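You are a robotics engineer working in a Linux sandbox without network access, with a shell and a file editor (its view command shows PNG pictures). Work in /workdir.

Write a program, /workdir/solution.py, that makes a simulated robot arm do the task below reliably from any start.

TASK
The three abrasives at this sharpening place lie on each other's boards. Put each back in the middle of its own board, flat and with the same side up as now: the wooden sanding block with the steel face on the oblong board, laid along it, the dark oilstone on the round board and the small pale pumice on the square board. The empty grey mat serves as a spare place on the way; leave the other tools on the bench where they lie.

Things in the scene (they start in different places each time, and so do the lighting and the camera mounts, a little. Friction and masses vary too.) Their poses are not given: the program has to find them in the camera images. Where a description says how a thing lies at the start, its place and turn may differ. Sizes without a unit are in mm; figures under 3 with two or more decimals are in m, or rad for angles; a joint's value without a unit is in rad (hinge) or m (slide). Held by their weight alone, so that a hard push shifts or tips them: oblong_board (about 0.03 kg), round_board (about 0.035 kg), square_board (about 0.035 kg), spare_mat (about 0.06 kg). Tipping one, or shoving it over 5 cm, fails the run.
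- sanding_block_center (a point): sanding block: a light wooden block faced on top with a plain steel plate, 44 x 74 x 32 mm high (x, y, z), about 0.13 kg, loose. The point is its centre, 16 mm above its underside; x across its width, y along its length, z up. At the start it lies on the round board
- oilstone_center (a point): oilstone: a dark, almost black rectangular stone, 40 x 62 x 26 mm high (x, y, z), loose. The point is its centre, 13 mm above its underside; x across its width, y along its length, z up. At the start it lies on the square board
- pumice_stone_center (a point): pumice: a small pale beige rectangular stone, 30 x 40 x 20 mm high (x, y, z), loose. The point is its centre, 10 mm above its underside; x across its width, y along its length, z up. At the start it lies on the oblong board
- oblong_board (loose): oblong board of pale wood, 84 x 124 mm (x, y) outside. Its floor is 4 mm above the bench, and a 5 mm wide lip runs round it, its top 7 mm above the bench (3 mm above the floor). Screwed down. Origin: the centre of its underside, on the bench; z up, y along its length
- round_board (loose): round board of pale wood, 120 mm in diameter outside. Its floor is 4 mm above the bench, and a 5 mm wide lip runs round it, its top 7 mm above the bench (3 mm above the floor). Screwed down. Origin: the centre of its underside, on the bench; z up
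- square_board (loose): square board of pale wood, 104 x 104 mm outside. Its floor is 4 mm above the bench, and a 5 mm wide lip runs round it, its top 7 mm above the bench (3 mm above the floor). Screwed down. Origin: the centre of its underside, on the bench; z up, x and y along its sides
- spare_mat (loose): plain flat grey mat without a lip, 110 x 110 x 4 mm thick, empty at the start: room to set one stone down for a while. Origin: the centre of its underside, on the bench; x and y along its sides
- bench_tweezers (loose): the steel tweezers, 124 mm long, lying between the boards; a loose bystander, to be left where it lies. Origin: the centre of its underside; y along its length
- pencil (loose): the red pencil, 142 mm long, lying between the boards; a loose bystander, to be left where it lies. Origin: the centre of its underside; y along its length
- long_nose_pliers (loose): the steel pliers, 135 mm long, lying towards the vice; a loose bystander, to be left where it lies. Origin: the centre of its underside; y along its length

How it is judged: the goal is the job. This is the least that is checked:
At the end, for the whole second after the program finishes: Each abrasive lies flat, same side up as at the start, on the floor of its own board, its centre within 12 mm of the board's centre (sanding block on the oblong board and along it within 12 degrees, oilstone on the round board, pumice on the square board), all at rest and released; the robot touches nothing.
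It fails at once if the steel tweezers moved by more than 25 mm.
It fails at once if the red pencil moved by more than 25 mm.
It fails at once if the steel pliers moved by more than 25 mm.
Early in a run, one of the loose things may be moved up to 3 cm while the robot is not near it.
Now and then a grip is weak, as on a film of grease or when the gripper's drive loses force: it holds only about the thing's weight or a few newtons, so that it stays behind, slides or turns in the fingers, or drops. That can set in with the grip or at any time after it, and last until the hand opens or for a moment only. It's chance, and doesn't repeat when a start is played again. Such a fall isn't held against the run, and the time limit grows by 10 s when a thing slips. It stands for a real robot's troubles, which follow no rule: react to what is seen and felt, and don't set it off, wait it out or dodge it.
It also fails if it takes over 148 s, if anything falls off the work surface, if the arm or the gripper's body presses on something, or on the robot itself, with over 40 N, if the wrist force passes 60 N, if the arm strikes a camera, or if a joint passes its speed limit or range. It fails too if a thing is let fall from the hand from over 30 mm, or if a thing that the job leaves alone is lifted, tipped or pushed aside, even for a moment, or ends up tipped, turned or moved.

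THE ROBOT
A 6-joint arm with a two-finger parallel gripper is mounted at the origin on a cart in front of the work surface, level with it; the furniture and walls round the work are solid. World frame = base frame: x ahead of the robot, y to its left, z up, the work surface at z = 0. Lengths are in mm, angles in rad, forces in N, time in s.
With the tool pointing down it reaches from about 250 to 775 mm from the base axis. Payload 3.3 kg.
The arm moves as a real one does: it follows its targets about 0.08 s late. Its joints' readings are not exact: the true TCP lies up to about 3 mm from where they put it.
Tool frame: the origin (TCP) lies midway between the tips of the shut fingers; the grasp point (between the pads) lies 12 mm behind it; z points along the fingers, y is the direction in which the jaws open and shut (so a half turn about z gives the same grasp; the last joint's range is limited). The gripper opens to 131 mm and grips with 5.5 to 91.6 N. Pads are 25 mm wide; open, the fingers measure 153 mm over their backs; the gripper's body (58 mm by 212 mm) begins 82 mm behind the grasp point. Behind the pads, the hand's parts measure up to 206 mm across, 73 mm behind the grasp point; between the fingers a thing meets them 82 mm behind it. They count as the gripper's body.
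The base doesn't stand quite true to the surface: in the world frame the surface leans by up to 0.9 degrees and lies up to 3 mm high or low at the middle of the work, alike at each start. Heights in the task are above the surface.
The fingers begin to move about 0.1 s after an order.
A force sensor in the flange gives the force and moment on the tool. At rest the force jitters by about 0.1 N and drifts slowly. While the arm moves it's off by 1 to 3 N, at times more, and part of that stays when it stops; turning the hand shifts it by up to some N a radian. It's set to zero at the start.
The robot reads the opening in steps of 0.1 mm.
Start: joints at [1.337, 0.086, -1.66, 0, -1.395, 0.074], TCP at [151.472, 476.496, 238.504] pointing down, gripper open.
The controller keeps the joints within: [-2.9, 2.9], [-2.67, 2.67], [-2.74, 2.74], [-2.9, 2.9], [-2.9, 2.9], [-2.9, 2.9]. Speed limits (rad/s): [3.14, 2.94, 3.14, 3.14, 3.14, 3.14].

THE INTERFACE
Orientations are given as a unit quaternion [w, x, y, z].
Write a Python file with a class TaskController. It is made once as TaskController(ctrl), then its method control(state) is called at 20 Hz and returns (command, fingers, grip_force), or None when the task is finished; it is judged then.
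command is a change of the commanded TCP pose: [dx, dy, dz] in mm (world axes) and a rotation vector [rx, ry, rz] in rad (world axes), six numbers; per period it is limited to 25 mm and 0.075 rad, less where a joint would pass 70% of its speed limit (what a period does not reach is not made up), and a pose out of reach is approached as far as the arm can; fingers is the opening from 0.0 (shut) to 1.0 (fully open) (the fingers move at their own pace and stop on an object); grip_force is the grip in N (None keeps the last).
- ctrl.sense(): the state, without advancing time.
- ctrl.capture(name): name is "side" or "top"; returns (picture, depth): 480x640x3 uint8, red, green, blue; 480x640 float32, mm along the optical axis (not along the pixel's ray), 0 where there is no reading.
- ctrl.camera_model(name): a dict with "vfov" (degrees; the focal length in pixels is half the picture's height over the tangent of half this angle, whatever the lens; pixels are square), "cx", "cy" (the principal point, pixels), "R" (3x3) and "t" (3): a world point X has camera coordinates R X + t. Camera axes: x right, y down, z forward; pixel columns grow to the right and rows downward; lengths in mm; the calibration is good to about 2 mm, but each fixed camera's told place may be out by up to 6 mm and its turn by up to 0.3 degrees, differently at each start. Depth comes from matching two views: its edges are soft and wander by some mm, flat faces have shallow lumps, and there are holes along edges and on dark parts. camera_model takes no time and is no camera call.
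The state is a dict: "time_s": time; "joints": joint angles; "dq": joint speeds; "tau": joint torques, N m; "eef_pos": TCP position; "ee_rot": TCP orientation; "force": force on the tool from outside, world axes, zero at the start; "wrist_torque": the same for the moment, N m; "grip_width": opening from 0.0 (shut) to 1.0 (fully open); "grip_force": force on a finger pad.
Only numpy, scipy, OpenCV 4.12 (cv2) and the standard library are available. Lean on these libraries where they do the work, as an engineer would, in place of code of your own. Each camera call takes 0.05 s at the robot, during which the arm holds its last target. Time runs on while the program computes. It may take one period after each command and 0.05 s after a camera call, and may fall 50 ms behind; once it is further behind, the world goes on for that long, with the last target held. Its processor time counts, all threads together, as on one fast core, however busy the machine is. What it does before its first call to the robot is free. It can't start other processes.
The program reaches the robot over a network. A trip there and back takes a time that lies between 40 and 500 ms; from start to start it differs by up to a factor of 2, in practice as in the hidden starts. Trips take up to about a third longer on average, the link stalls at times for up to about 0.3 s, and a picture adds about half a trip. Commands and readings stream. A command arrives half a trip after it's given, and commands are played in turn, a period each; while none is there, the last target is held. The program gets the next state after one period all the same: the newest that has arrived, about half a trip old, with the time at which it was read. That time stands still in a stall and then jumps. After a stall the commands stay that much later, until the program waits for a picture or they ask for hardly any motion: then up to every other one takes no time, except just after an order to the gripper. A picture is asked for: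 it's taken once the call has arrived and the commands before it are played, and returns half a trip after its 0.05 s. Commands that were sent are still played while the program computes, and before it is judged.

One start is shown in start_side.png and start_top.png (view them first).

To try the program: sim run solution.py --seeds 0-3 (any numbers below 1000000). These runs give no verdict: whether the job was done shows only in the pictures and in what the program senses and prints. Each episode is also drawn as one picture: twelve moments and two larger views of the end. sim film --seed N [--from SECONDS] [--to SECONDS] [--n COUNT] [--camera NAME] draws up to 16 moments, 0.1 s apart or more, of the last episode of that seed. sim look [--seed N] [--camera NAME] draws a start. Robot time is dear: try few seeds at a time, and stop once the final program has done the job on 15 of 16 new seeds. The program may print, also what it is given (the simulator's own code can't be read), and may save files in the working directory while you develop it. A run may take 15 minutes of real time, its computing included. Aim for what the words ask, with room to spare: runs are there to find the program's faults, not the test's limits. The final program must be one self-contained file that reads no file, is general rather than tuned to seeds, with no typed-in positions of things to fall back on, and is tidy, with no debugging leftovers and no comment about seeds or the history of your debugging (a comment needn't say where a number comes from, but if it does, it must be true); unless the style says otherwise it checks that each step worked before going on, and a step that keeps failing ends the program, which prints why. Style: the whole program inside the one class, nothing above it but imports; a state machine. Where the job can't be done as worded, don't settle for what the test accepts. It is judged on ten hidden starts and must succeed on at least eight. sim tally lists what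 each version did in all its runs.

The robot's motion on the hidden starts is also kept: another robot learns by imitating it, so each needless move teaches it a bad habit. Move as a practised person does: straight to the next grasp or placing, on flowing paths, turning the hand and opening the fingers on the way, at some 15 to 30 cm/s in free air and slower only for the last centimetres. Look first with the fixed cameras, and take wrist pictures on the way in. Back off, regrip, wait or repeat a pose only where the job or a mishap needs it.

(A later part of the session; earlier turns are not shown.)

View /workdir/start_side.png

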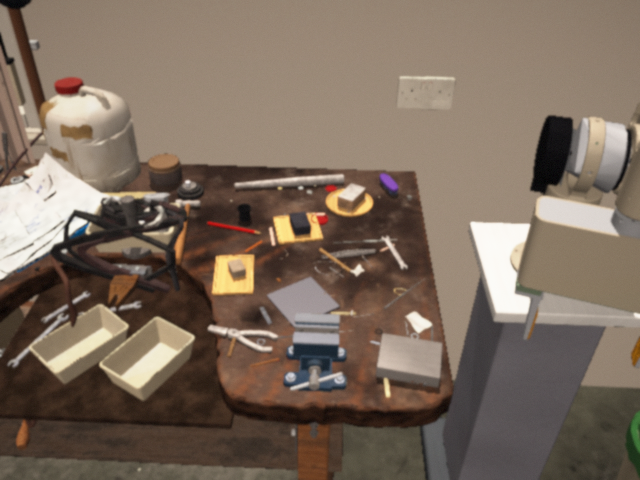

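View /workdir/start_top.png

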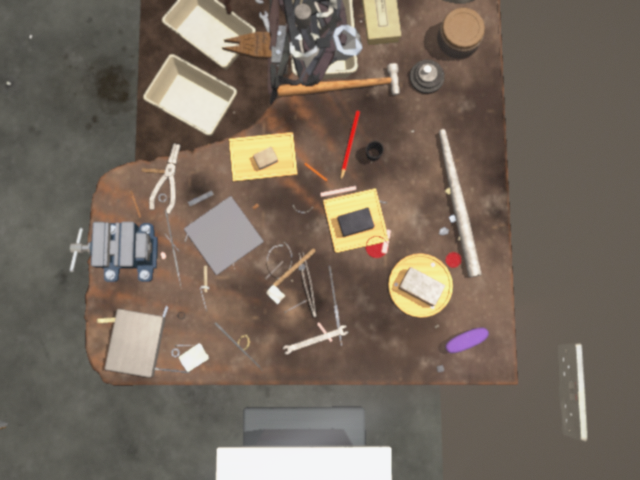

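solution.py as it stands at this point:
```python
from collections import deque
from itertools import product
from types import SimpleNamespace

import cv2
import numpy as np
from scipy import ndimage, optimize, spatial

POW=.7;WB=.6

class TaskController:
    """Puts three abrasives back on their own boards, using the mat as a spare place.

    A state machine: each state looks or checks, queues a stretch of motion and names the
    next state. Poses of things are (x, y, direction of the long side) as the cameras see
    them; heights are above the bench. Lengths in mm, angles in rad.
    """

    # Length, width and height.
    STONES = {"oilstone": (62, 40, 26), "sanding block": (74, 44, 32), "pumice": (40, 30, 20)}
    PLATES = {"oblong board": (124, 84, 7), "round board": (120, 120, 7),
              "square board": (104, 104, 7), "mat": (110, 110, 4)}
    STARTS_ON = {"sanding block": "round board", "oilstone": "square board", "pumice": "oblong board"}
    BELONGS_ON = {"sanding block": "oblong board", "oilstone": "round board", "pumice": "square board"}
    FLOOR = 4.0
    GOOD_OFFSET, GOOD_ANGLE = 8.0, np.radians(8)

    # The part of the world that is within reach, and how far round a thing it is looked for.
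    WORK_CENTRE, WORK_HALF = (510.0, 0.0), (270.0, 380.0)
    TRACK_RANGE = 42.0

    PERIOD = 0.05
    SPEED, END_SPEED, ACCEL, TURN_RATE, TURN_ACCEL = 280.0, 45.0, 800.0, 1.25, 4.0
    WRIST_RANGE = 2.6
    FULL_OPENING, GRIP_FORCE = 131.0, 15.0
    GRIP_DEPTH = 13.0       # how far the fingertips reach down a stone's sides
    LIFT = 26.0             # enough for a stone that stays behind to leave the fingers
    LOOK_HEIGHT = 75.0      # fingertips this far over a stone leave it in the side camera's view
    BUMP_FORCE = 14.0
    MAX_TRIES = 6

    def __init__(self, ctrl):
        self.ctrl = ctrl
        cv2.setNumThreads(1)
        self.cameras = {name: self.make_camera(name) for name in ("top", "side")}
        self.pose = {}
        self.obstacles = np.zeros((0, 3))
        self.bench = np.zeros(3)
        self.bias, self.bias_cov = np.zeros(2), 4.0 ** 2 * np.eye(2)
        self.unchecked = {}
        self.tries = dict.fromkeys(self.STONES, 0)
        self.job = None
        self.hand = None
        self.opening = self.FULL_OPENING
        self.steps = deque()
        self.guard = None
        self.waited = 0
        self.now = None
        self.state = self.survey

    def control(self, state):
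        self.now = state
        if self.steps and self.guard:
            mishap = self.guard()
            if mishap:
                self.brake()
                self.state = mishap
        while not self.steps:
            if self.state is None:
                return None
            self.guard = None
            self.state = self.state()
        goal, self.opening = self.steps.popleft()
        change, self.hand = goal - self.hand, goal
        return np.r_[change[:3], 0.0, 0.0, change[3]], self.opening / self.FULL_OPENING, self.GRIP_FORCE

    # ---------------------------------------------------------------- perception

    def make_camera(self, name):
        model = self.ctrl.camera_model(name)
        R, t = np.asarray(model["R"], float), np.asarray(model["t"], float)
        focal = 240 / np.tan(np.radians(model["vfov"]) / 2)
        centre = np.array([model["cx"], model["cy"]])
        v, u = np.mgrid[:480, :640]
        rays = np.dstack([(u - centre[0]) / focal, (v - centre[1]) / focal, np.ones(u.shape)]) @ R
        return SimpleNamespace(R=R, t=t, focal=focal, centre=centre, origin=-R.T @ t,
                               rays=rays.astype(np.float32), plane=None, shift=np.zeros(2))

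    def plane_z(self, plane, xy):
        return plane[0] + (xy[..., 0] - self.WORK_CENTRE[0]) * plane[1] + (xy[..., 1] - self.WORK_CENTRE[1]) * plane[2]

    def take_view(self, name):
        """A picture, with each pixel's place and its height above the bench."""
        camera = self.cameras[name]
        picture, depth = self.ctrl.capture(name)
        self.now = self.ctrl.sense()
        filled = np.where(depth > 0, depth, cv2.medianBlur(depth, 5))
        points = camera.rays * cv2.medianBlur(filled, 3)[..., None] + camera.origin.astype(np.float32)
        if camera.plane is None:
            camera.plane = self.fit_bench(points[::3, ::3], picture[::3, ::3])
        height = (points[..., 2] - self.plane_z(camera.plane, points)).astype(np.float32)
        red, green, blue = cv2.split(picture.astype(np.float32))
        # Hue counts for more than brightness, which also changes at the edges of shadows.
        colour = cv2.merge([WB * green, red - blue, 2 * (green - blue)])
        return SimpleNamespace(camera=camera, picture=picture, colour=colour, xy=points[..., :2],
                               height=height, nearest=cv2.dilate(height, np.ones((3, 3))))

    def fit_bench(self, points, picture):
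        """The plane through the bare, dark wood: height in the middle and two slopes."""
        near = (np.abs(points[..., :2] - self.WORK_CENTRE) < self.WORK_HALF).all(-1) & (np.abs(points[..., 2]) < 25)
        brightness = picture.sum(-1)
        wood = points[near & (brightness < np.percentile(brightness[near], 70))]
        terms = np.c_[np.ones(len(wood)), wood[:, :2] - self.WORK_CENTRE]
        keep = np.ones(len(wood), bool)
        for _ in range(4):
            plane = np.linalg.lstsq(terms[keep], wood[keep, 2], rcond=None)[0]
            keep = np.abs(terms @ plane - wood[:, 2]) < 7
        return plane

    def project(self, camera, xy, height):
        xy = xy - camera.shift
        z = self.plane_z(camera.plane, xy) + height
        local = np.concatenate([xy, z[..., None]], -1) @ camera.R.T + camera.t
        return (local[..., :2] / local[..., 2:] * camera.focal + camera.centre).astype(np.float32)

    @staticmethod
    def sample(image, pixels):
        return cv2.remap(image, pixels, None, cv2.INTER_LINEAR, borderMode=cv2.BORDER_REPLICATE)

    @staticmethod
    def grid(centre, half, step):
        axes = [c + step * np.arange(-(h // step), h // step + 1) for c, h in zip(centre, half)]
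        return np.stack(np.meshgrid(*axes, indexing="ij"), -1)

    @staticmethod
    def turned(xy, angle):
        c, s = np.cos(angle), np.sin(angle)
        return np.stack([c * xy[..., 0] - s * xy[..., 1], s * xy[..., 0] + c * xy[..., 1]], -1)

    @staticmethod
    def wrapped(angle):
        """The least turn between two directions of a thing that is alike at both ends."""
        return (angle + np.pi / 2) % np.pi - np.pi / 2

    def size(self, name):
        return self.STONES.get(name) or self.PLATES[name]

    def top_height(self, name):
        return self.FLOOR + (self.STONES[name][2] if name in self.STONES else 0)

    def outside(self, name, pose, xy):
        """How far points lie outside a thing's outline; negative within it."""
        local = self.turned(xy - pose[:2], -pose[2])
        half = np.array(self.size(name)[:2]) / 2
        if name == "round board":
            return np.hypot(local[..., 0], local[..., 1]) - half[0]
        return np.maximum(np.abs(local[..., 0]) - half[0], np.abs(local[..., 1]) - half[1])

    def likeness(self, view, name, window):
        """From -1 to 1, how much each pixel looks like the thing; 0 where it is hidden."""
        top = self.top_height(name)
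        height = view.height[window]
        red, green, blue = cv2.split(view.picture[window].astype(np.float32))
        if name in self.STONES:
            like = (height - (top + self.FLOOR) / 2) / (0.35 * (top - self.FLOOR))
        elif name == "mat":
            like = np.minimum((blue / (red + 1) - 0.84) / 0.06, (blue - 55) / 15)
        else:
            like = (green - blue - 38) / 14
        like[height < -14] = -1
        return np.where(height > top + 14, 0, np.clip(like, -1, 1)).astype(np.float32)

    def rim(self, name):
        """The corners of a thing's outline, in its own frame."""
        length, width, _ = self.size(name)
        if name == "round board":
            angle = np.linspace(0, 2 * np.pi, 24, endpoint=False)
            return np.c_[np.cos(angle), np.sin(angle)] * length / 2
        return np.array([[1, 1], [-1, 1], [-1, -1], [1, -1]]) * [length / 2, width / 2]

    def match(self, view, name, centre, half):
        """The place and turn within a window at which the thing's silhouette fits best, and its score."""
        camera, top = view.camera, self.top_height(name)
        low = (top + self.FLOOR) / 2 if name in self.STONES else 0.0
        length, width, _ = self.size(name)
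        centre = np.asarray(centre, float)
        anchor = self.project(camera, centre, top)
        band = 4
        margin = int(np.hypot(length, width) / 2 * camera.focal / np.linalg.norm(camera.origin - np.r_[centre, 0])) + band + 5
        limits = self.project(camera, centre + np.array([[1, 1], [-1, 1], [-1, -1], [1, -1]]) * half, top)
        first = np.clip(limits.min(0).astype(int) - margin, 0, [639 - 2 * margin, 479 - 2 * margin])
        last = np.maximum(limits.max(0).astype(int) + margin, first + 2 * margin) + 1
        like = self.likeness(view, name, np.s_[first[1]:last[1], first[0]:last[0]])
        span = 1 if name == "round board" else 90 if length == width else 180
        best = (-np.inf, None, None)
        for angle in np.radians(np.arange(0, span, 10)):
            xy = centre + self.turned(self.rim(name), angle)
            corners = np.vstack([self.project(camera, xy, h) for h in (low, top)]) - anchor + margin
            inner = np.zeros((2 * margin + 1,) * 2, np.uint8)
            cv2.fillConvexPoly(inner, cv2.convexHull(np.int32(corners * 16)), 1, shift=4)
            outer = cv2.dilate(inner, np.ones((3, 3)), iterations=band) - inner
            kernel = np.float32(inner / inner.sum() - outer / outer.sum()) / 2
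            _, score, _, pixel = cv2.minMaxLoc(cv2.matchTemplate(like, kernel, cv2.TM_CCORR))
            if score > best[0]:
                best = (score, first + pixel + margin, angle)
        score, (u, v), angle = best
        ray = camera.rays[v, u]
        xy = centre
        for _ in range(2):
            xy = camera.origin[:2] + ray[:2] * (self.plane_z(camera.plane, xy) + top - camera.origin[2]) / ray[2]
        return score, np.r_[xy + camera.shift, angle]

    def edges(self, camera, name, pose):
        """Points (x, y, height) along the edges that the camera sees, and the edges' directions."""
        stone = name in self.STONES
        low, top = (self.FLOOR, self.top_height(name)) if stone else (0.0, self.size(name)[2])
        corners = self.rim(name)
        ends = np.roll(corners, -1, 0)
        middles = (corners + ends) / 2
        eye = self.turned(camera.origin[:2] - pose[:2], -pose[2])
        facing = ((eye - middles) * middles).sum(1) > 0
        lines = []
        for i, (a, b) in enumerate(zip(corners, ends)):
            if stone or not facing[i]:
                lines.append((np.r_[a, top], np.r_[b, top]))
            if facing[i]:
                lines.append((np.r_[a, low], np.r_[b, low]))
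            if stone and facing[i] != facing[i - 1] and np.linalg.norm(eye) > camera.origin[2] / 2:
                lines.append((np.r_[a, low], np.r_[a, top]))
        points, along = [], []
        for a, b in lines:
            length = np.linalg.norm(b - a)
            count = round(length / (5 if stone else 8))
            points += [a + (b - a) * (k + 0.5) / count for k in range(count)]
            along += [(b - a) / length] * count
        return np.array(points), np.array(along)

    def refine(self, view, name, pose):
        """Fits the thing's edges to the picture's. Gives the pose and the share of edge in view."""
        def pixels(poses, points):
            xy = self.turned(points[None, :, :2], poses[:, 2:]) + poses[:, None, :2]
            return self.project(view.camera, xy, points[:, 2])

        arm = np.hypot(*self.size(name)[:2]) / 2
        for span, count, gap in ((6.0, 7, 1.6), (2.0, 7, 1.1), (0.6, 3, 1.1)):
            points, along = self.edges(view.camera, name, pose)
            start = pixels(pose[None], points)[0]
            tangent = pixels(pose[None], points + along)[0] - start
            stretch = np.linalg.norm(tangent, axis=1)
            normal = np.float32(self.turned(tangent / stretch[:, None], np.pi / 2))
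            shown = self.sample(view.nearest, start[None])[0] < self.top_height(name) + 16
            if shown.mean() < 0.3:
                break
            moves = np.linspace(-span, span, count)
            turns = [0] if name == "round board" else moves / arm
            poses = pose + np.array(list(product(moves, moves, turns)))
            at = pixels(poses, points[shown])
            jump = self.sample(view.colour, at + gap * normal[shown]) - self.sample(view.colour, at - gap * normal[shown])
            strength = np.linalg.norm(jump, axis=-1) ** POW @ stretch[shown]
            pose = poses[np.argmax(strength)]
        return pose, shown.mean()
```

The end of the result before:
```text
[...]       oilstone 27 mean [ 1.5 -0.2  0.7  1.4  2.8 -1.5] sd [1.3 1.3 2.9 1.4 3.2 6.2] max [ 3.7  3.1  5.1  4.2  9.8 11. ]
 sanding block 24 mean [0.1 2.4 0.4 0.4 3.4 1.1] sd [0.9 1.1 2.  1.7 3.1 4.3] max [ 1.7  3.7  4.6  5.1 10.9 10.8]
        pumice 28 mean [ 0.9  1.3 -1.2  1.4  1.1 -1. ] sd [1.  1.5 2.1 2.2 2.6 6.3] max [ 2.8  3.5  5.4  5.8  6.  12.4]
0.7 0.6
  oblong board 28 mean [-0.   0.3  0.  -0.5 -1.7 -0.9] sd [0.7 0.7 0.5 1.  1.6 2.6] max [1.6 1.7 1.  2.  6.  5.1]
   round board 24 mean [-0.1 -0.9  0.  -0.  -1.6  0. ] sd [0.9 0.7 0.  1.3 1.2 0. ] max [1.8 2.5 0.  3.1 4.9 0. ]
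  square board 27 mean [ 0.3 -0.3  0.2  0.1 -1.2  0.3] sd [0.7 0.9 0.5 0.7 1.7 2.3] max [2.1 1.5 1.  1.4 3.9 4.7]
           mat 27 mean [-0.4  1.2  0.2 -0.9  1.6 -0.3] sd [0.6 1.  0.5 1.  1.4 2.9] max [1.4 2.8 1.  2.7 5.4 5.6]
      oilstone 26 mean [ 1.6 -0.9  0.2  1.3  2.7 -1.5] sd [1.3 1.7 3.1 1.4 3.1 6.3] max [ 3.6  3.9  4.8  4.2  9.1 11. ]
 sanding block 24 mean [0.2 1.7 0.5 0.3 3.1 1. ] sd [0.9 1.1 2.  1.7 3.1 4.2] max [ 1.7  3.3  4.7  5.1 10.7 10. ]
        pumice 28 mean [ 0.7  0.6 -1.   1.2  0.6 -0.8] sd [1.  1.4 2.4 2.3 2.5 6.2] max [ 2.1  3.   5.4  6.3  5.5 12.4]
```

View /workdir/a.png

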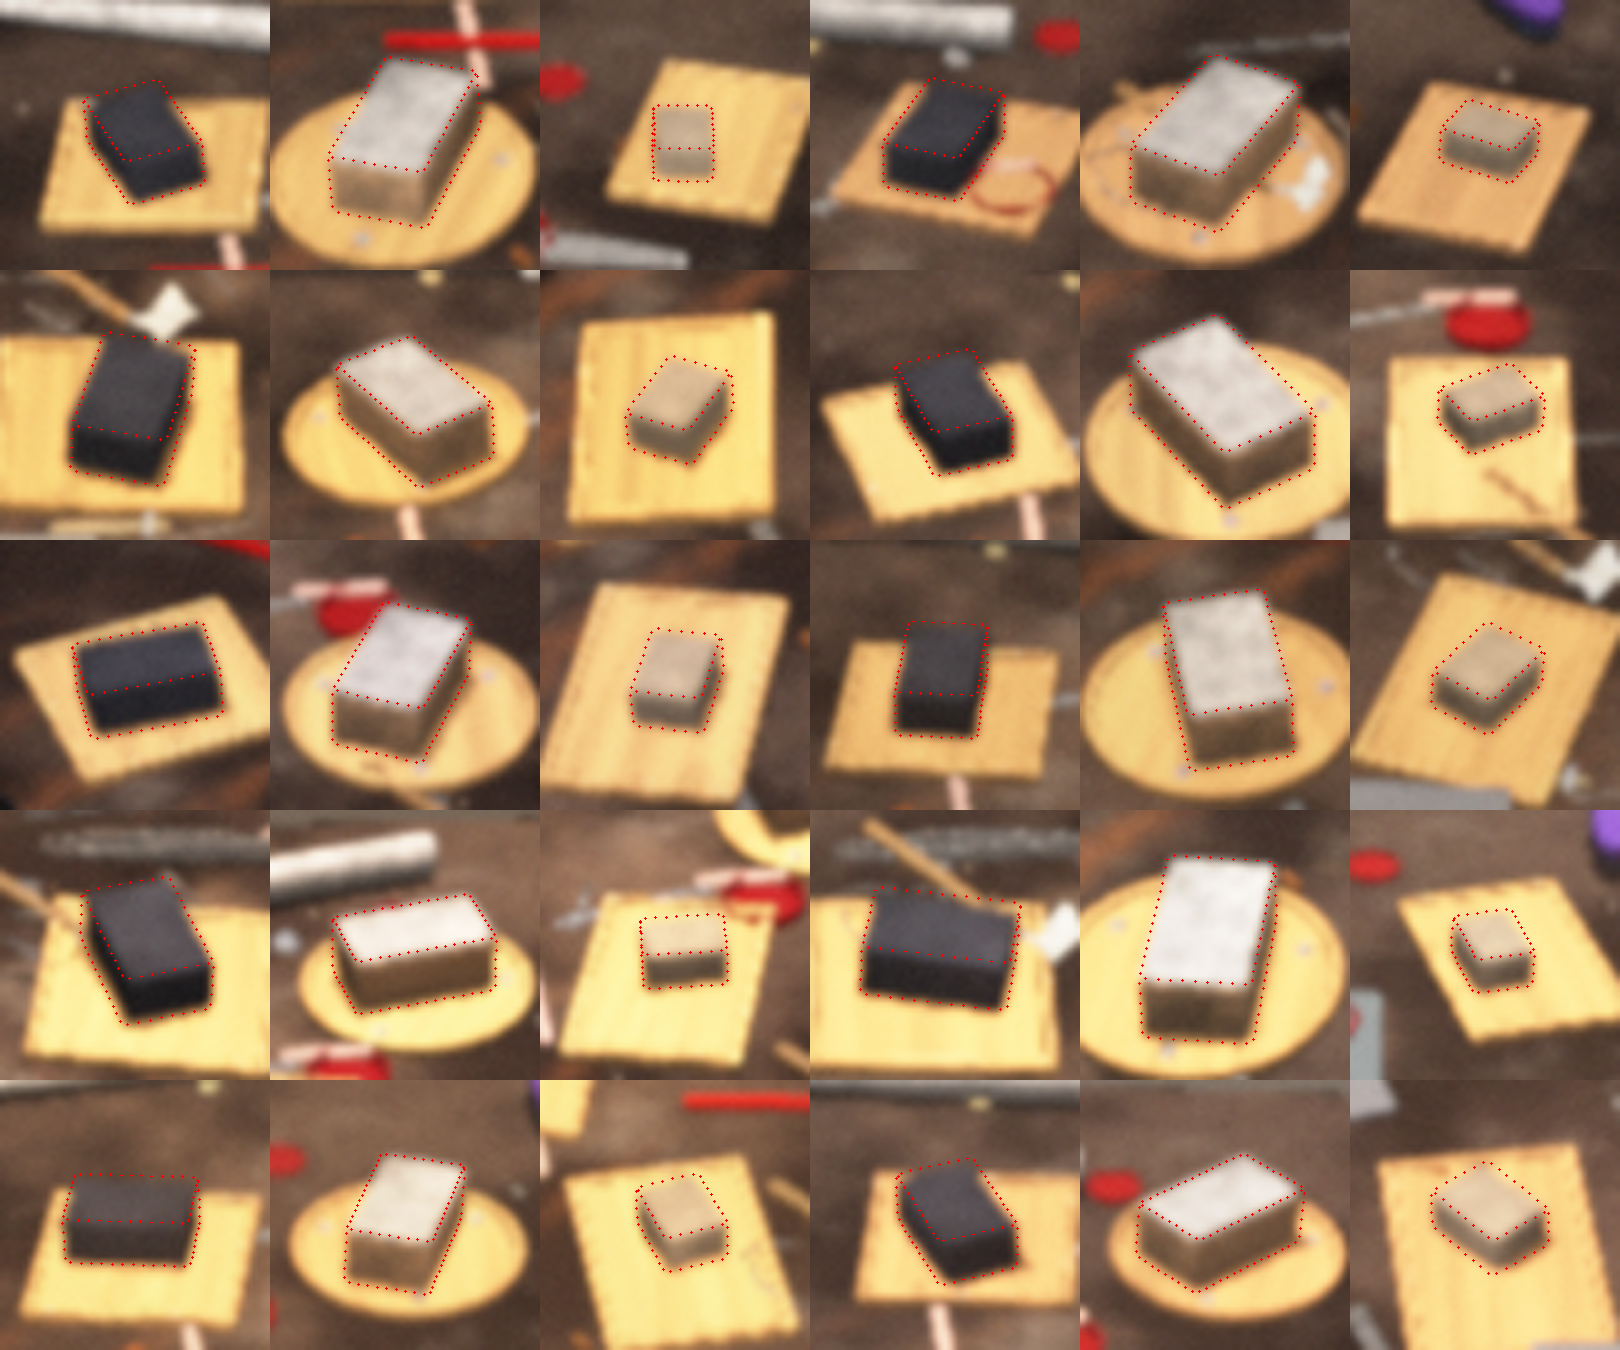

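```bash
cd /workdir; python3 - <<'E'
s=open('solution.py').read()
s=s.replace('\nPOW=.7;WB=.6\n','\n').replace('WB * green','0.6 * green').replace('np.linalg.norm(jump, axis=-1) ** POW','np.sqrt(np.linalg.norm(jump, axis=-1))')
s=s.replace('from scipy import ndimage, optimize, spatial','from scipy import ndimage')
states='''    # ---------------------------------------------------------------- states

    def survey(self):
        """Finds the plates, the stones and whatever else stands up from the bench."""
        top, side = self.take_view("top"), self.take_view("side")
        for name in self.PLATES:
            self.pose[name] = self.find(top, name, self.WORK_CENTRE, self.WORK_HALF)
        for name, board in self.STARTS_ON.items():
            seen = self.pose[board] is not None
            self.pose[name] = self.find(top, name, self.pose[board][:2], self.TRACK_RANGE) if seen else None
        missing = [name for name, pose in self.pose.items() if pose is None]
        if missing:
            return self.again("survey", self.survey, "can't find the " + ", ".join(missing))

        # The cameras' errors are independent, so both are shifted to the mean of what they see.
        pairs = [(self.find(side, name, pose[:2], self.TRACK_RANGE), pose) for name, pose in self.pose.items()]
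        gaps = [other[:2] - pose[:2] for other, pose in pairs if other is not None]
        if not gaps:
            return self.again("survey", self.survey, "the side camera sees none of the things")
        top.camera.shift = np.median(gaps, axis=0) / 2
        side.camera.shift = -top.camera.shift
        for pose in self.pose.values():
            pose[:2] += top.camera.shift
        # The bench is known to lie within 3 mm of z = 0, which is closer than the cameras can tell.
        self.bench = (top.camera.plane + side.camera.plane) / 2
        self.bench[0] = np.clip(0.3 * self.bench[0], -3, 3)

        height = cv2.medianBlur(top.height, 5)[::3, ::3]
        points = np.dstack([top.xy[::3, ::3] + top.camera.shift, height])[(height > 13) & (height < 400)]
        keep = (np.abs(points[:, :2] - self.WORK_CENTRE) < np.add(self.WORK_HALF, 100)).all(1)
        for name, pose in self.pose.items():
            keep &= self.outside(name, pose, points[:, :2]) > (14 if name in self.STONES else 0)
        self.obstacles = points[keep]

        joints = self.now["joints"]
        self.hand = np.r_[self.now["eef_pos"], joints[0] - joints[5]]
        self.lookout = self.hand.copy()
        return self.choose

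    def choose(self):
        """Picks the next stone, where it goes and how it is held."""
        moves = self.possible_moves(self.hand[:2])
        if not moves:
            return self.withdraw
        plans = (self.plan_job(stone, plate) for stone, plate in moves)
        job = next((plan for plan in plans if plan), None)
        if job is None:
            return self.give_up(f"no room for the hand to move the {moves[0][0]}")
        first, self.job = self.job is None, job
        return self.again(job.stone, self.approach if first else self.reach,
                          f"the {job.stone} won't stay in the hand or on its board")

    def approach(self):
        """The long way in from the start, to where the first stone is looked at once more."""
        self.travel(self.job.grasp + [0, 0, self.GRIP_DEPTH + self.LOOK_HEIGHT, 0], self.job.opening)
        return self.recheck

    def recheck(self):
        self.look([self.job.stone], cameras=["side"])
        job = self.plan_job(self.job.stone, self.job.plate)
        if job is None:
            return self.choose
        self.job = job
        return self.reach

    def reach(self):
        self.travel(self.job.grasp, self.job.opening, end_speed=self.REACH_SPEED)
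        self.steps.append((self.job.grasp, 0.0))
        self.guard = lambda: self.back_off if self.bumped() else None
        return self.look_while_closing

    def look_while_closing(self):
        """Checks the stones set down so far and the place that this one goes to."""
        self.look([self.job.plate] + [name for name in self.unchecked if name != self.job.stone], skip=self.job.stone)
        self.waited = 0
        return self.check_grip

    def check_grip(self):
        if self.bumped():
            return self.back_off
        spare = self.width() - self.job.width
        if abs(spare) < 4 and self.now["grip_force"] > 0.1 * self.GRIP_FORCE:
            self.job.picked_at = self.now["eef_pos"][:2].copy()
            return self.carry
        if spare < -4 or not self.hold(2.0):
            print(f"The fingers didn't close on the {self.job.stone} as expected.")
            return self.back_off
        return self.check_grip

    def carry(self):
        job = self.job
        job.place = self.place_pose(job, job.turn, job.picked_at)
        self.travel(job.place, 0.0, held=job, end_speed=self.SET_DOWN_SPEED)
        self.guard = self.watch_load
        return self.release

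    def watch_load(self):
        if self.width() < self.job.width - 5:
            print(f"The {self.job.stone} slipped from the fingers.")
            return self.back_off
        if not self.bumped():
            return None
        if np.linalg.norm(self.now["eef_pos"][:2] - self.job.place[:2]) < 10:
            return self.release
        return self.again("carry", self.carry, "the hand keeps running into something")

    def release(self):
        self.steps.append((self.hand, self.job.width + self.NARROW_GAP))
        return self.look_while_opening

    def look_while_opening(self):
        """Takes a fresh look at the stone that is next."""
        job = self.job
        self.pose[job.stone] = np.r_[self.pose[job.plate][:2], job.pose[2] + job.turn]
        self.unchecked[job.stone] = job
        moves = self.possible_moves(self.hand[:2])
        if moves:
            self.look([moves[0][0]], skip=job.stone)
        self.waited = 0
        return self.check_release

    def check_release(self):
        if self.width() > self.job.width + 4:
            return self.choose
        return self.check_release if self.hold(3.0) else self.give_up("the fingers don't open")

    def withdraw(self):
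        self.rise(self.opening)
        return self.verify

    def verify(self):
        """Ends the job once every stone has been seen in place."""
        self.look(list(self.unchecked))
        if self.unchecked:
            self.lost = next(iter(self.unchecked))
            return self.search
        if self.possible_moves(self.hand[:2]):
            return self.choose
        print("Each abrasive is on its own board.")
        return None

    def back_off(self):
        """Lifts the open hand clear after a missed grasp, a bump or a slip."""
        self.lost = self.job.stone
        self.unchecked.pop(self.lost, None)
        self.rise(self.job.opening)
        return self.search

    def search(self):
        """Looks all over the bench for a stone; moves the arm out of the way if it hides it."""
        for camera in self.best_cameras([self.lost]):
            view = self.take_view(camera)
            self.blank_known_things(view, self.lost)
            pose = self.find(view, self.lost, self.WORK_CENTRE, self.WORK_HALF)
            if pose is not None:
                self.pose[self.lost] = pose
                self.unchecked.pop(self.lost, None)
                return self.choose if self.possible_moves(self.hand[:2]) else self.verify
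        way = self.lookout[:3] - self.hand[:3]
        distance = np.linalg.norm(way)
        if distance < 1:
            return self.give_up(f"can't find the {self.lost} lying flat on the bench")
        self.travel(self.hand + np.r_[way * min(1, 200 / distance), 0], self.opening)
        return self.search

    def again(self, step, state, reason):
        self.tries[step] += 1
        return state if self.tries[step] <= self.MAX_TRIES else self.give_up(reason)

    @staticmethod
    def give_up(reason):
        print("Stopped: " + reason + ".")

    # ---------------------------------------------------------------- planning

    def at_home(self, stone):
        offset = self.pose[stone] - self.pose[self.BELONGS_ON[stone]]
        aligned = stone != "sanding block" or abs(self.wrapped(offset[2])) < self.GOOD_ANGLE
        return aligned and np.linalg.norm(offset[:2]) < self.GOOD_OFFSET

    def is_free(self, plate, movers):
        return all(self.outside(plate, self.pose[plate], self.pose[other][:2]) > 10
                   for other in self.STONES if other not in movers)

    def possible_moves(self, origin):
        """Stones that can go home, nearest first; failing that, those that can go to the mat."""
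        astray = [stone for stone in self.STONES if not self.at_home(stone)]
        ready = [stone for stone in astray if self.is_free(self.BELONGS_ON[stone], [stone])]
        ready.sort(key=lambda stone: np.linalg.norm(self.pose[stone][:2] - origin))
        # The dark oilstone comes first for the mat: it shows best there.
        return [(stone, self.BELONGS_ON[stone]) for stone in ready] or [(stone, "mat") for stone in astray]

    def plan_job(self, stone, plate):
        """The grasp and the turn on the way that need least turning and leave the hand room."""
        length, width, height = self.STONES[stone]
        pose = self.pose[stone].copy()
        xy = pose[:2] - self.bias
        on_plate = any(self.outside(name, self.pose[name], pose[:2]) < 0 for name in self.PLATES)
        base = self.FLOOR if on_plate else 0.0
        tip = max(height - self.GRIP_DEPTH, self.LOWEST_TIP - base)
        obstacles = self.obstacles_without(stone)
        plans = []
        for quarter, gap in product(range(-4, 5), (self.WIDE_GAP, self.NARROW_GAP)):
            yaw = self.hand[3] + self.wrapped(pose[2] - self.hand[3]) + quarter * np.pi / 2
            across = length if quarter % 2 else width
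            job = SimpleNamespace(stone=stone, plate=plate, pose=pose, tip=tip, width=across,
                                  opening=min(across + gap, self.FULL_OPENING),
                                  grasp=np.r_[xy, self.plane_z(self.bench, xy) + base + tip, yaw])
            for turn, penalty in self.turn_options(job):
                cost = abs(yaw - self.hand[3]) + penalty + 3.0 * (quarter % 2) + 1.0 * (gap == self.NARROW_GAP)
                plans.append((cost, job, turn))
        for _, job, turn in sorted(plans, key=lambda plan: plan[0]):
            if (self.has_room(job.grasp, job.opening, obstacles)
                    and self.has_room(self.place_pose(job, turn, xy), job.width + self.NARROW_GAP, obstacles)):
                job.turn = turn
                return job
        return None

    def turn_options(self, job):
        """Turns of the hand between grasp and placing, each with its cost."""
        if job.plate == "oblong board":
            least = self.wrapped(self.pose[job.plate][2] - job.pose[2])
            return [(turn, abs(turn)) for turn in least + np.pi * np.arange(-1, 2)]
        best = 0.0
        if job.plate == "mat":
            # The turn for the next stone is made now, so that this one, seen on the mat,
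            # shows the cameras' error across the jaws as they will then lie.
            waiting = [stone for stone, board in self.BELONGS_ON.items() if board == self.STARTS_ON[job.stone]]
            best = self.wrapped(self.pose[waiting[0]][2] - job.grasp[3])
        return [(best + extra, abs(extra)) for extra in np.radians(np.arange(-180, 181, 30))]

    def place_pose(self, job, turn, picked_at):
        """The hand's pose that centres the held stone on its plate."""
        yaw = job.grasp[3] + turn
        along = self.turned(job.pose[:2] - self.bias - picked_at, -job.grasp[3])[0]
        xy = self.pose[job.plate][:2] - self.bias - along * np.array([np.cos(yaw), np.sin(yaw)])
        return np.r_[xy, self.plane_z(self.bench, xy) + self.FLOOR + job.tip + 0.3, yaw]

    def learn_bias(self, job, seen):
        """A Kalman update of the offset between cameras and arm, from where a stone ended up.

        The jaws centre a stone across the pads, and it keeps its offset along them.
        """
        before, after = (np.array([np.cos(yaw), np.sin(yaw)]) for yaw in (job.grasp[3], job.place[3]))
        model = np.eye(2) - np.outer(after, before)
        measured = seen[:2] - job.place[:2] - (job.pose[:2] - job.picked_at) @ before * after
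        surprise = measured - model @ self.bias
        weight = np.linalg.inv(model @ self.bias_cov @ model.T + 1.7 ** 2 * np.eye(2))
        if surprise @ weight @ surprise < 14:
            gain = self.bias_cov @ model.T @ weight
            self.bias = self.bias + gain @ surprise
            self.bias_cov = (np.eye(2) - gain @ model) @ self.bias_cov + 0.7 ** 2 * np.eye(2)

    def obstacles_without(self, stone):
        """Points (x, y, z) on top of everything that stands up, in the arm's frame."""
        points = [self.obstacles]
        for name, (length, width, _) in self.STONES.items():
            if name != stone:
                top = np.array(list(product(np.linspace(-0.5, 0.5, 8), repeat=2))) * [length, width]
                xy = self.pose[name][:2] + self.turned(top, self.pose[name][2])
                points.append(np.c_[xy, np.full(len(xy), self.top_height(name))])
        points = np.vstack(points)
        return np.c_[points[:, :2] - self.bias, points[:, 2] + self.plane_z(self.bench, points)]

    def clear_height(self, poses, opening, obstacles, margin, held=None):
        """For each pose, the lowest z of the fingertips at which hand and load clear everything."""
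        parts = [(13, opening / 2 + 11, 0), (29, 106, 85)]    # half sizes, underside over the tips
        if held:
            length, width, _ = self.STONES[held.stone]
            parts.append(((length + width - held.width) / 2, held.width / 2, -held.tip))
        local = np.abs(self.turned(obstacles[None, :, :2] - poses[:, None, :2], -poses[:, 3:]))
        need = np.full(len(poses), -np.inf)
        for half_x, half_y, underside in parts:
            under = (local[..., 0] < half_x + margin) & (local[..., 1] < half_y + margin)
            need = np.maximum(need, np.where(under, obstacles[:, 2] - underside + margin, -np.inf).max(1))
        return need

    def has_room(self, pose, opening, obstacles):
        wrist = np.arctan2(pose[1], pose[0]) - pose[3]
        return abs(wrist) < self.WRIST_RANGE and self.clear_height(pose[None], opening, obstacles, 7)[0] < pose[2]

    # ---------------------------------------------------------------- motion

    def width(self):
        return self.now["grip_width"] * self.FULL_OPENING

    def bumped(self):
        return np.linalg.norm(self.now["force"]) > self.BUMP_FORCE

    def hold(self, patience):
        """Keeps still for a period; false once that has gone on too long."""
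        self.steps.append((self.hand, self.opening))
        self.waited += self.PERIOD
        return self.waited < patience

    def brake(self):
        """Drops the queued motion, and comes to a stop without going any lower."""
        step = (self.steps[0][0] - self.hand) * [1, 1, 0, 1]
        self.steps.clear()
        if np.linalg.norm(step) > 2:
            self.steps.extend((self.hand + share * step, self.opening) for share in (0.75, 1.25, 1.5))

    def rise(self, opening):
        goal = self.hand.copy()
        goal[2] = max(goal[2] + 10, self.top_height(self.job.stone) + self.LOOK_HEIGHT)
        self.steps.extend((pose, opening) for pose in self.timed(np.array([self.hand, goal]), self.SPEED))

    def travel(self, goal, opening, held=None, end_speed=SPEED):
        """Queues one flowing move: up, over or round what is in the way, and down to the goal."""
        start = self.hand
        obstacles = self.obstacles_without(held.stone if held else None)
        way = goal[:2] - start[:2]
        distance = np.linalg.norm(way)
        obstacles = obstacles[np.linalg.norm(obstacles[:, :2] - (start[:2] + way / 2), axis=1) < distance / 2 + 200]
        obstacles = np.vstack([obstacles, [0, 0, -1000]])
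        share = np.linspace(0, 1, 25)
        routes = []
        # A load is kept low, going round things rather than over them, so that it can't fall far.
        for bow in (0, 25, -25, 50, -50, 80, -80) if held else (0,):
            route = start + np.outer(share, goal - start)
            route[:, :2] += np.outer(4 * bow * share * (1 - share), self.turned(way, np.pi / 2) / max(distance, 1))
            if held:
                route[:, 2] += self.LIFT
                need = self.clear_height(route, held.width, obstacles, 13, held)
            else:
                need = self.clear_height(route, max(opening, self.opening), obstacles, 24)
            climb = np.maximum(need - route[:, 2], 0)
            route[:, 2] = self.taut(route[:, 2] + climb)
            routes.append((abs(bow) + 4 * climb.max(), route))
        route = min(routes, key=lambda option: option[0])[1]
        if not held and distance > 100 and route[0, 2] > start[2]:
            route[:, 2] += 0.07 * distance * 4 * share * (1 - share)
        floor = self.plane_z(self.bench, start) + self.top_height("sanding block")
        for pose in self.timed(np.vstack([start, route, goal]), end_speed, 8.0 if held else 13.0):
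            # The fingers change their opening only once they are clear of what they have let go.
            if held or pose[2] > floor or np.linalg.norm(pose[:2] - start[:2]) > 5 or distance < 20:
                self.opening = opening
            self.steps.append((pose, self.opening))

    @staticmethod
    def taut(heights):
        """The line of a string pulled tight over evenly spaced heights."""
        index = np.arange(len(heights))
        knots = [0]
        while knots[-1] < index[-1]:
            i = knots[-1]
            knots.append(i + 1 + int(np.argmax((heights[i + 1:] - heights[i]) / (index[i + 1:] - i))))
        return np.interp(index, knots, heights[knots])

    def timed(self, corners, end_speed, rounding=8.0):
        """Rounds a path's corners and gives one pose per period, within the speed limits."""
        metric = np.array([1, 1, 1, 80.0])

        def lengths(path):
            return np.r_[0, np.cumsum(np.linalg.norm(np.diff(path, axis=0) * metric, axis=1) + 1e-9)]

        def resampled(path, old, new):
            return np.stack([np.interp(new, old, column) for column in path.T], 1)

        s = lengths(corners)
        path = resampled(corners, s, np.linspace(0, s[-1], int(s[-1]) + 3))
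        pad = int(4 * rounding) + 1
        padded = np.pad(path, ((pad, pad), (0, 0)), mode="reflect", reflect_type="odd")
        path = ndimage.gaussian_filter1d(padded, rounding, axis=0)[pad:-pad]
        s = lengths(path)
        heading = np.gradient(path, s, axis=0)
        bend = np.linalg.norm(np.gradient(heading * metric, s, axis=0), axis=1)
        limit = np.minimum.reduce([self.SPEED / (np.linalg.norm(heading[:, :3], axis=1) + 1e-9),
                                   self.TURN_RATE / (np.abs(heading[:, 3]) + 1e-9),
                                   np.sqrt(1.5 * self.ACCEL / (bend + 1e-9))])
        limit[s > s[-1] - self.GRIP_DEPTH - 3] = np.minimum(limit, end_speed)[s > s[-1] - self.GRIP_DEPTH - 3]
        limit[[0, -1]] = 0
        ramp = 2 * self.ACCEL * s
        speed = np.sqrt(np.maximum(np.minimum(np.minimum.accumulate(limit ** 2 - ramp) + ramp,
                                              np.minimum.accumulate((limit ** 2 + ramp)[::-1])[::-1] - ramp), 0))
        time = np.r_[0, np.cumsum(2 * np.diff(s) / (speed[1:] + speed[:-1]))]
        count = int(np.ceil(time[-1] / self.PERIOD))
        poses = resampled(path, time, np.arange(1, count + 2) * time[-1] / count)
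        return (poses + np.vstack([path[:1], poses[:-1]])) / 2

    # ---------------------------------------------------------------- perception

    def look(self, wanted, skip=None, cameras=None):
        """Takes pictures until the wanted things are seen, and notes whatever has moved."""
        wanted = set(wanted)
        for camera in cameras or self.best_cameras(wanted):
            if not wanted:
                break
            view = self.take_view(camera)
            for name, known in self.pose.items():
                pose = None if name == skip else self.find(view, name, known[:2], self.TRACK_RANGE)
                if pose is None:
                    continue
                wanted.discard(name)
                turn = self.wrapped(pose[2] - known[2])
                moved = np.linalg.norm(pose[:2] - known[:2]) > 4.5 or abs(turn) > 0.12
                if name in self.unchecked:
                    self.learn_bias(self.unchecked.pop(name), pose)
                    moved = True
                if moved:
                    self.pose[name] = pose

    def best_cameras(self, names):
        """The cameras in the order to try them: the top one first unless the arm is in its way."""
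        camera = self.cameras["top"]
        share = np.linspace(0.3, 1, 12)[:, None]
        arm = np.vstack([self.project(camera, share * self.hand[:2], self.hand[2] + 400),
                         self.project(camera, self.hand[:2] + 0 * share, self.hand[2] + 400 * share[:, 0])])
        hidden = any(np.linalg.norm(arm - self.project(camera, self.pose[name][:2], 0), axis=1).min() < 70
                     for name in names)
        return ["side", "top"] if hidden else ["top", "side"]

    def blank_known_things(self, view, stone):
        """Flattens, in a view, all that stood up before, so that only the given stone is left."""
        known = cKDTree(self.obstacles_without(stone)[:, :2] + self.bias - view.camera.shift)
        raised = (view.height > 10) & (view.height < 70)
        raised[raised] = known.query(view.xy[raised], distance_upper_bound=9)[0] < 9
        view.height[raised] = 0

    def find(self, view, name, centre, half):
        """The thing's pose, or None if it isn't plainly seen within the window."""
        score, pose = self.match(view, name, centre, half)
        if np.max(half) > self.TRACK_RANGE:
            score, pose = self.match(view, name, pose[:2], 15)
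        if score < 0.45:
            return None
        pose, shown = self.refine(view, name, pose)
        return pose if shown > (0.85 if name in self.STONES else 0.7) else None

'''
s=s.replace('    # ---------------------------------------------------------------- perception\n\n',states)
s=s.replace('from scipy import ndimage','from scipy import ndimage\nfrom scipy.spatial import cKDTree').replace('import deque','import Counter, deque')
s=s.replace('self.tries = dict.fromkeys(self.STONES, 0)','self.tries = Counter()').replace('        self.hand = None\n','        self.lost = None\n        self.hand = None\n        self.lookout = None\n')
s=s.replace('    SPEED, END_SPEED, ACCEL, TURN_RATE, TURN_ACCEL = 280.0, 45.0, 800.0, 1.25, 4.0\n','    SPEED, REACH_SPEED, SET_DOWN_SPEED = 280.0, 60.0, 30.0\n    ACCEL, TURN_RATE = 800.0, 1.25\n')
s=s.replace('    LIFT = ','    LOWEST_TIP = 9.0        # over the bench, clear of the small tools on it\n    WIDE_GAP, NARROW_GAP = 64.0, 26.0    # opening beyond a stone\'s width\n    LIFT = ')
i=s.index('    @staticmethod\n    def grid');j=s.index('    @staticmethod\n    def turned');s=s[:i]+s[j:]
open('solution.py','w').write(s)
E
cat > devtail.py <<'E'

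import pickle,os
Base=TaskController
np.set_printoptions(precision=1,suppress=True,linewidth=200)
class TaskController(Base):
    def __init__(s,ctrl):
        s.log=[];s.views=[];s.id=int(abs(ctrl.camera_model('top')['t'][0])*1000);s.last=None
        Base.__init__(s,ctrl)
    def take_view(s,name):
        c=s.ctrl
        class W:
            def capture(_,n):
                p=c.capture(n);s.views.append((n,s.now['time_s'],p,{k:v.copy() for k,v in s.pose.items() if v is not None},s.hand));return p
            sense=c.sense
        s.ctrl=W();v=Base.take_view(s,name);s.ctrl=c
        return v
    def look(s,wanted,**k):
        P=dict(s.pose);n=len(s.views);U=set(s.unchecked);Base.look(s,wanted,**k)
        o=['%s%s %s'%(q,'' if q in U else ' MOVED',np.r_[(s.pose[q]-P[q])[:2],np.degrees(s.wrapped((s.pose[q]-P[q])[2]))]) for q in P if s.pose[q] is not P[q] and (q in U or np.linalg.norm((s.pose[q]-P[q])[:2])>4 or q in s.STONES)]
        if o or s.unchecked and 0: print('%.1f'%s.now['time_s'],[v[0] for v in s.views[n:]],*o,'bias',s.bias)
    def release(s):
        s.rel=len(s.log);return Base.release(s)
    def control(s,st):
        r=Base.control(s,st)
        s.log.append((st['time_s'],s.state.__name__ if s.state else '',*st['eef_pos'],*st['force'],st['grip_width']*131,st['grip_force'],*(s.hand if s.hand is not None else [0]*4),s.opening))
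        if r is None:
            print('id',s.id,'pics',len(s.views),'tries',dict(s.tries),'shift',s.cameras['top'].shift,'bench',s.bench*[1,100,100])
            v=s.take_view('side');w=s.take_view('top')
            for n,b in s.BELONGS_ON.items():
                o=[]
                for x in (w,v):
                    p,q=s.find(x,n,s.pose[n][:2],42),s.find(x,b,s.pose[b][:2],42)
                    o.append('-' if p is None or q is None else '%.1fmm'%np.linalg.norm((p-q)[:2])+(' %.1fdeg'%np.degrees(s.wrapped(p[2]-q[2])) if b[0]=='o' else ''))
                print('  END',n,o,end='')
            print()
            pickle.dump((s.log,s.views,{n:s.ctrl.camera_model(n) for n in s.cameras}),open('logs/%d.pkl'%s.id,'wb'))
        return r
E
mkdir -p logs; cat solution.py devtail.py > dev.py; sim run dev.py --seeds 0-2
```

```text
seed 0: stopped at 0.45 s: the program stopped with an error, or used up its computing time (0.45 s, 0.05 s of it while the program computed)
  peaks (forces smoothed over 0.04 s; joint_speed as a share of its limit): {'wrist_N': 0.03, 'joint_speed': 0.0}
  printed:
    Traceback (most recent call last):
      File "/workdir/dev.py", line 712, in control
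        r=Base.control(s,st)
      File "/workdir/dev.py", line 77, in control
        self.state = self.state()
                     ~~~~~~~~~~^^
      File "/workdir/dev.py", line 86, in survey
        top, side = self.take_view("top"), self.take_view("side")
                    ~~~~~~~~~~~~~~^^^^^^^
      File "/workdir/dev.py", line 703, in take_view
        s.ctrl=W();v=Base.take_view(s,name);s.ctrl=c
                     ~~~~~~~~~~~~~~^^^^^^^^
      File "/workdir/dev.py", line 528, in take_view
        self.now = self.ctrl.sense()
                   ~~~~~~~~~~~~~~~^^
    TypeError: make.<locals>.<lambda>() takes 0 positional arguments but 1 was given
seed 1: stopped at 0.51 s: the program stopped with an error, or used up its computing time (0.51 s, 0.07 s of it while the program computed)
  peaks (forces smoothed over 0.04 s; joint_speed as a share of its limit): {'wrist_N': 0.03, 'joint_speed': 0.0}
  printed:
    Traceback (most recent call last):
      File "/workdir/dev.py", line 712, in control
        r=Base.control(s,st)
      File "/workdir/dev.py", line 77, in control
        self.state = self.state()
                     ~~~~~~~~~~^^
      File "/workdir/dev.py", line 86, in survey
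        top, side = self.take_view("top"), self.take_view("side")
                    ~~~~~~~~~~~~~~^^^^^^^
      File "/workdir/dev.py", line 703, in take_view
        s.ctrl=W();v=Base.take_view(s,name);s.ctrl=c
                     ~~~~~~~~~~~~~~^^^^^^^^
      File "/workdir/dev.py", line 528, in take_view
        self.now = self.ctrl.sense()
                   ~~~~~~~~~~~~~~~^^
    TypeError: make.<locals>.<lambda>() takes 0 positional arguments but 1 was given
seed 2: stopped at 0.52 s: the program stopped with an error, or used up its computing time (0.52 s, 0.12 s of it while the program computed)
  peaks (forces smoothed over 0.04 s; joint_speed as a share of its limit): {'wrist_N': 0.03, 'joint_speed': 0.0}
  printed:
    Traceback (most recent call last):
      File "/workdir/dev.py", line 712, in control
        r=Base.control(s,st)
      File "/workdir/dev.py", line 77, in control
        self.state = self.state()
                     ~~~~~~~~~~^^
      File "/workdir/dev.py", line 86, in survey
        top, side = self.take_view("top"), self.take_view("side")
                    ~~~~~~~~~~~~~~^^^^^^^
      File "/workdir/dev.py", line 703, in take_view
        s.ctrl=W();v=Base.take_view(s,name);s.ctrl=c
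                     ~~~~~~~~~~~~~~^^^^^^^^
      File "/workdir/dev.py", line 528, in take_view
        self.now = self.ctrl.sense()
                   ~~~~~~~~~~~~~~~^^
    TypeError: make.<locals>.<lambda>() takes 0 positional arguments but 1 was given
3 run
```

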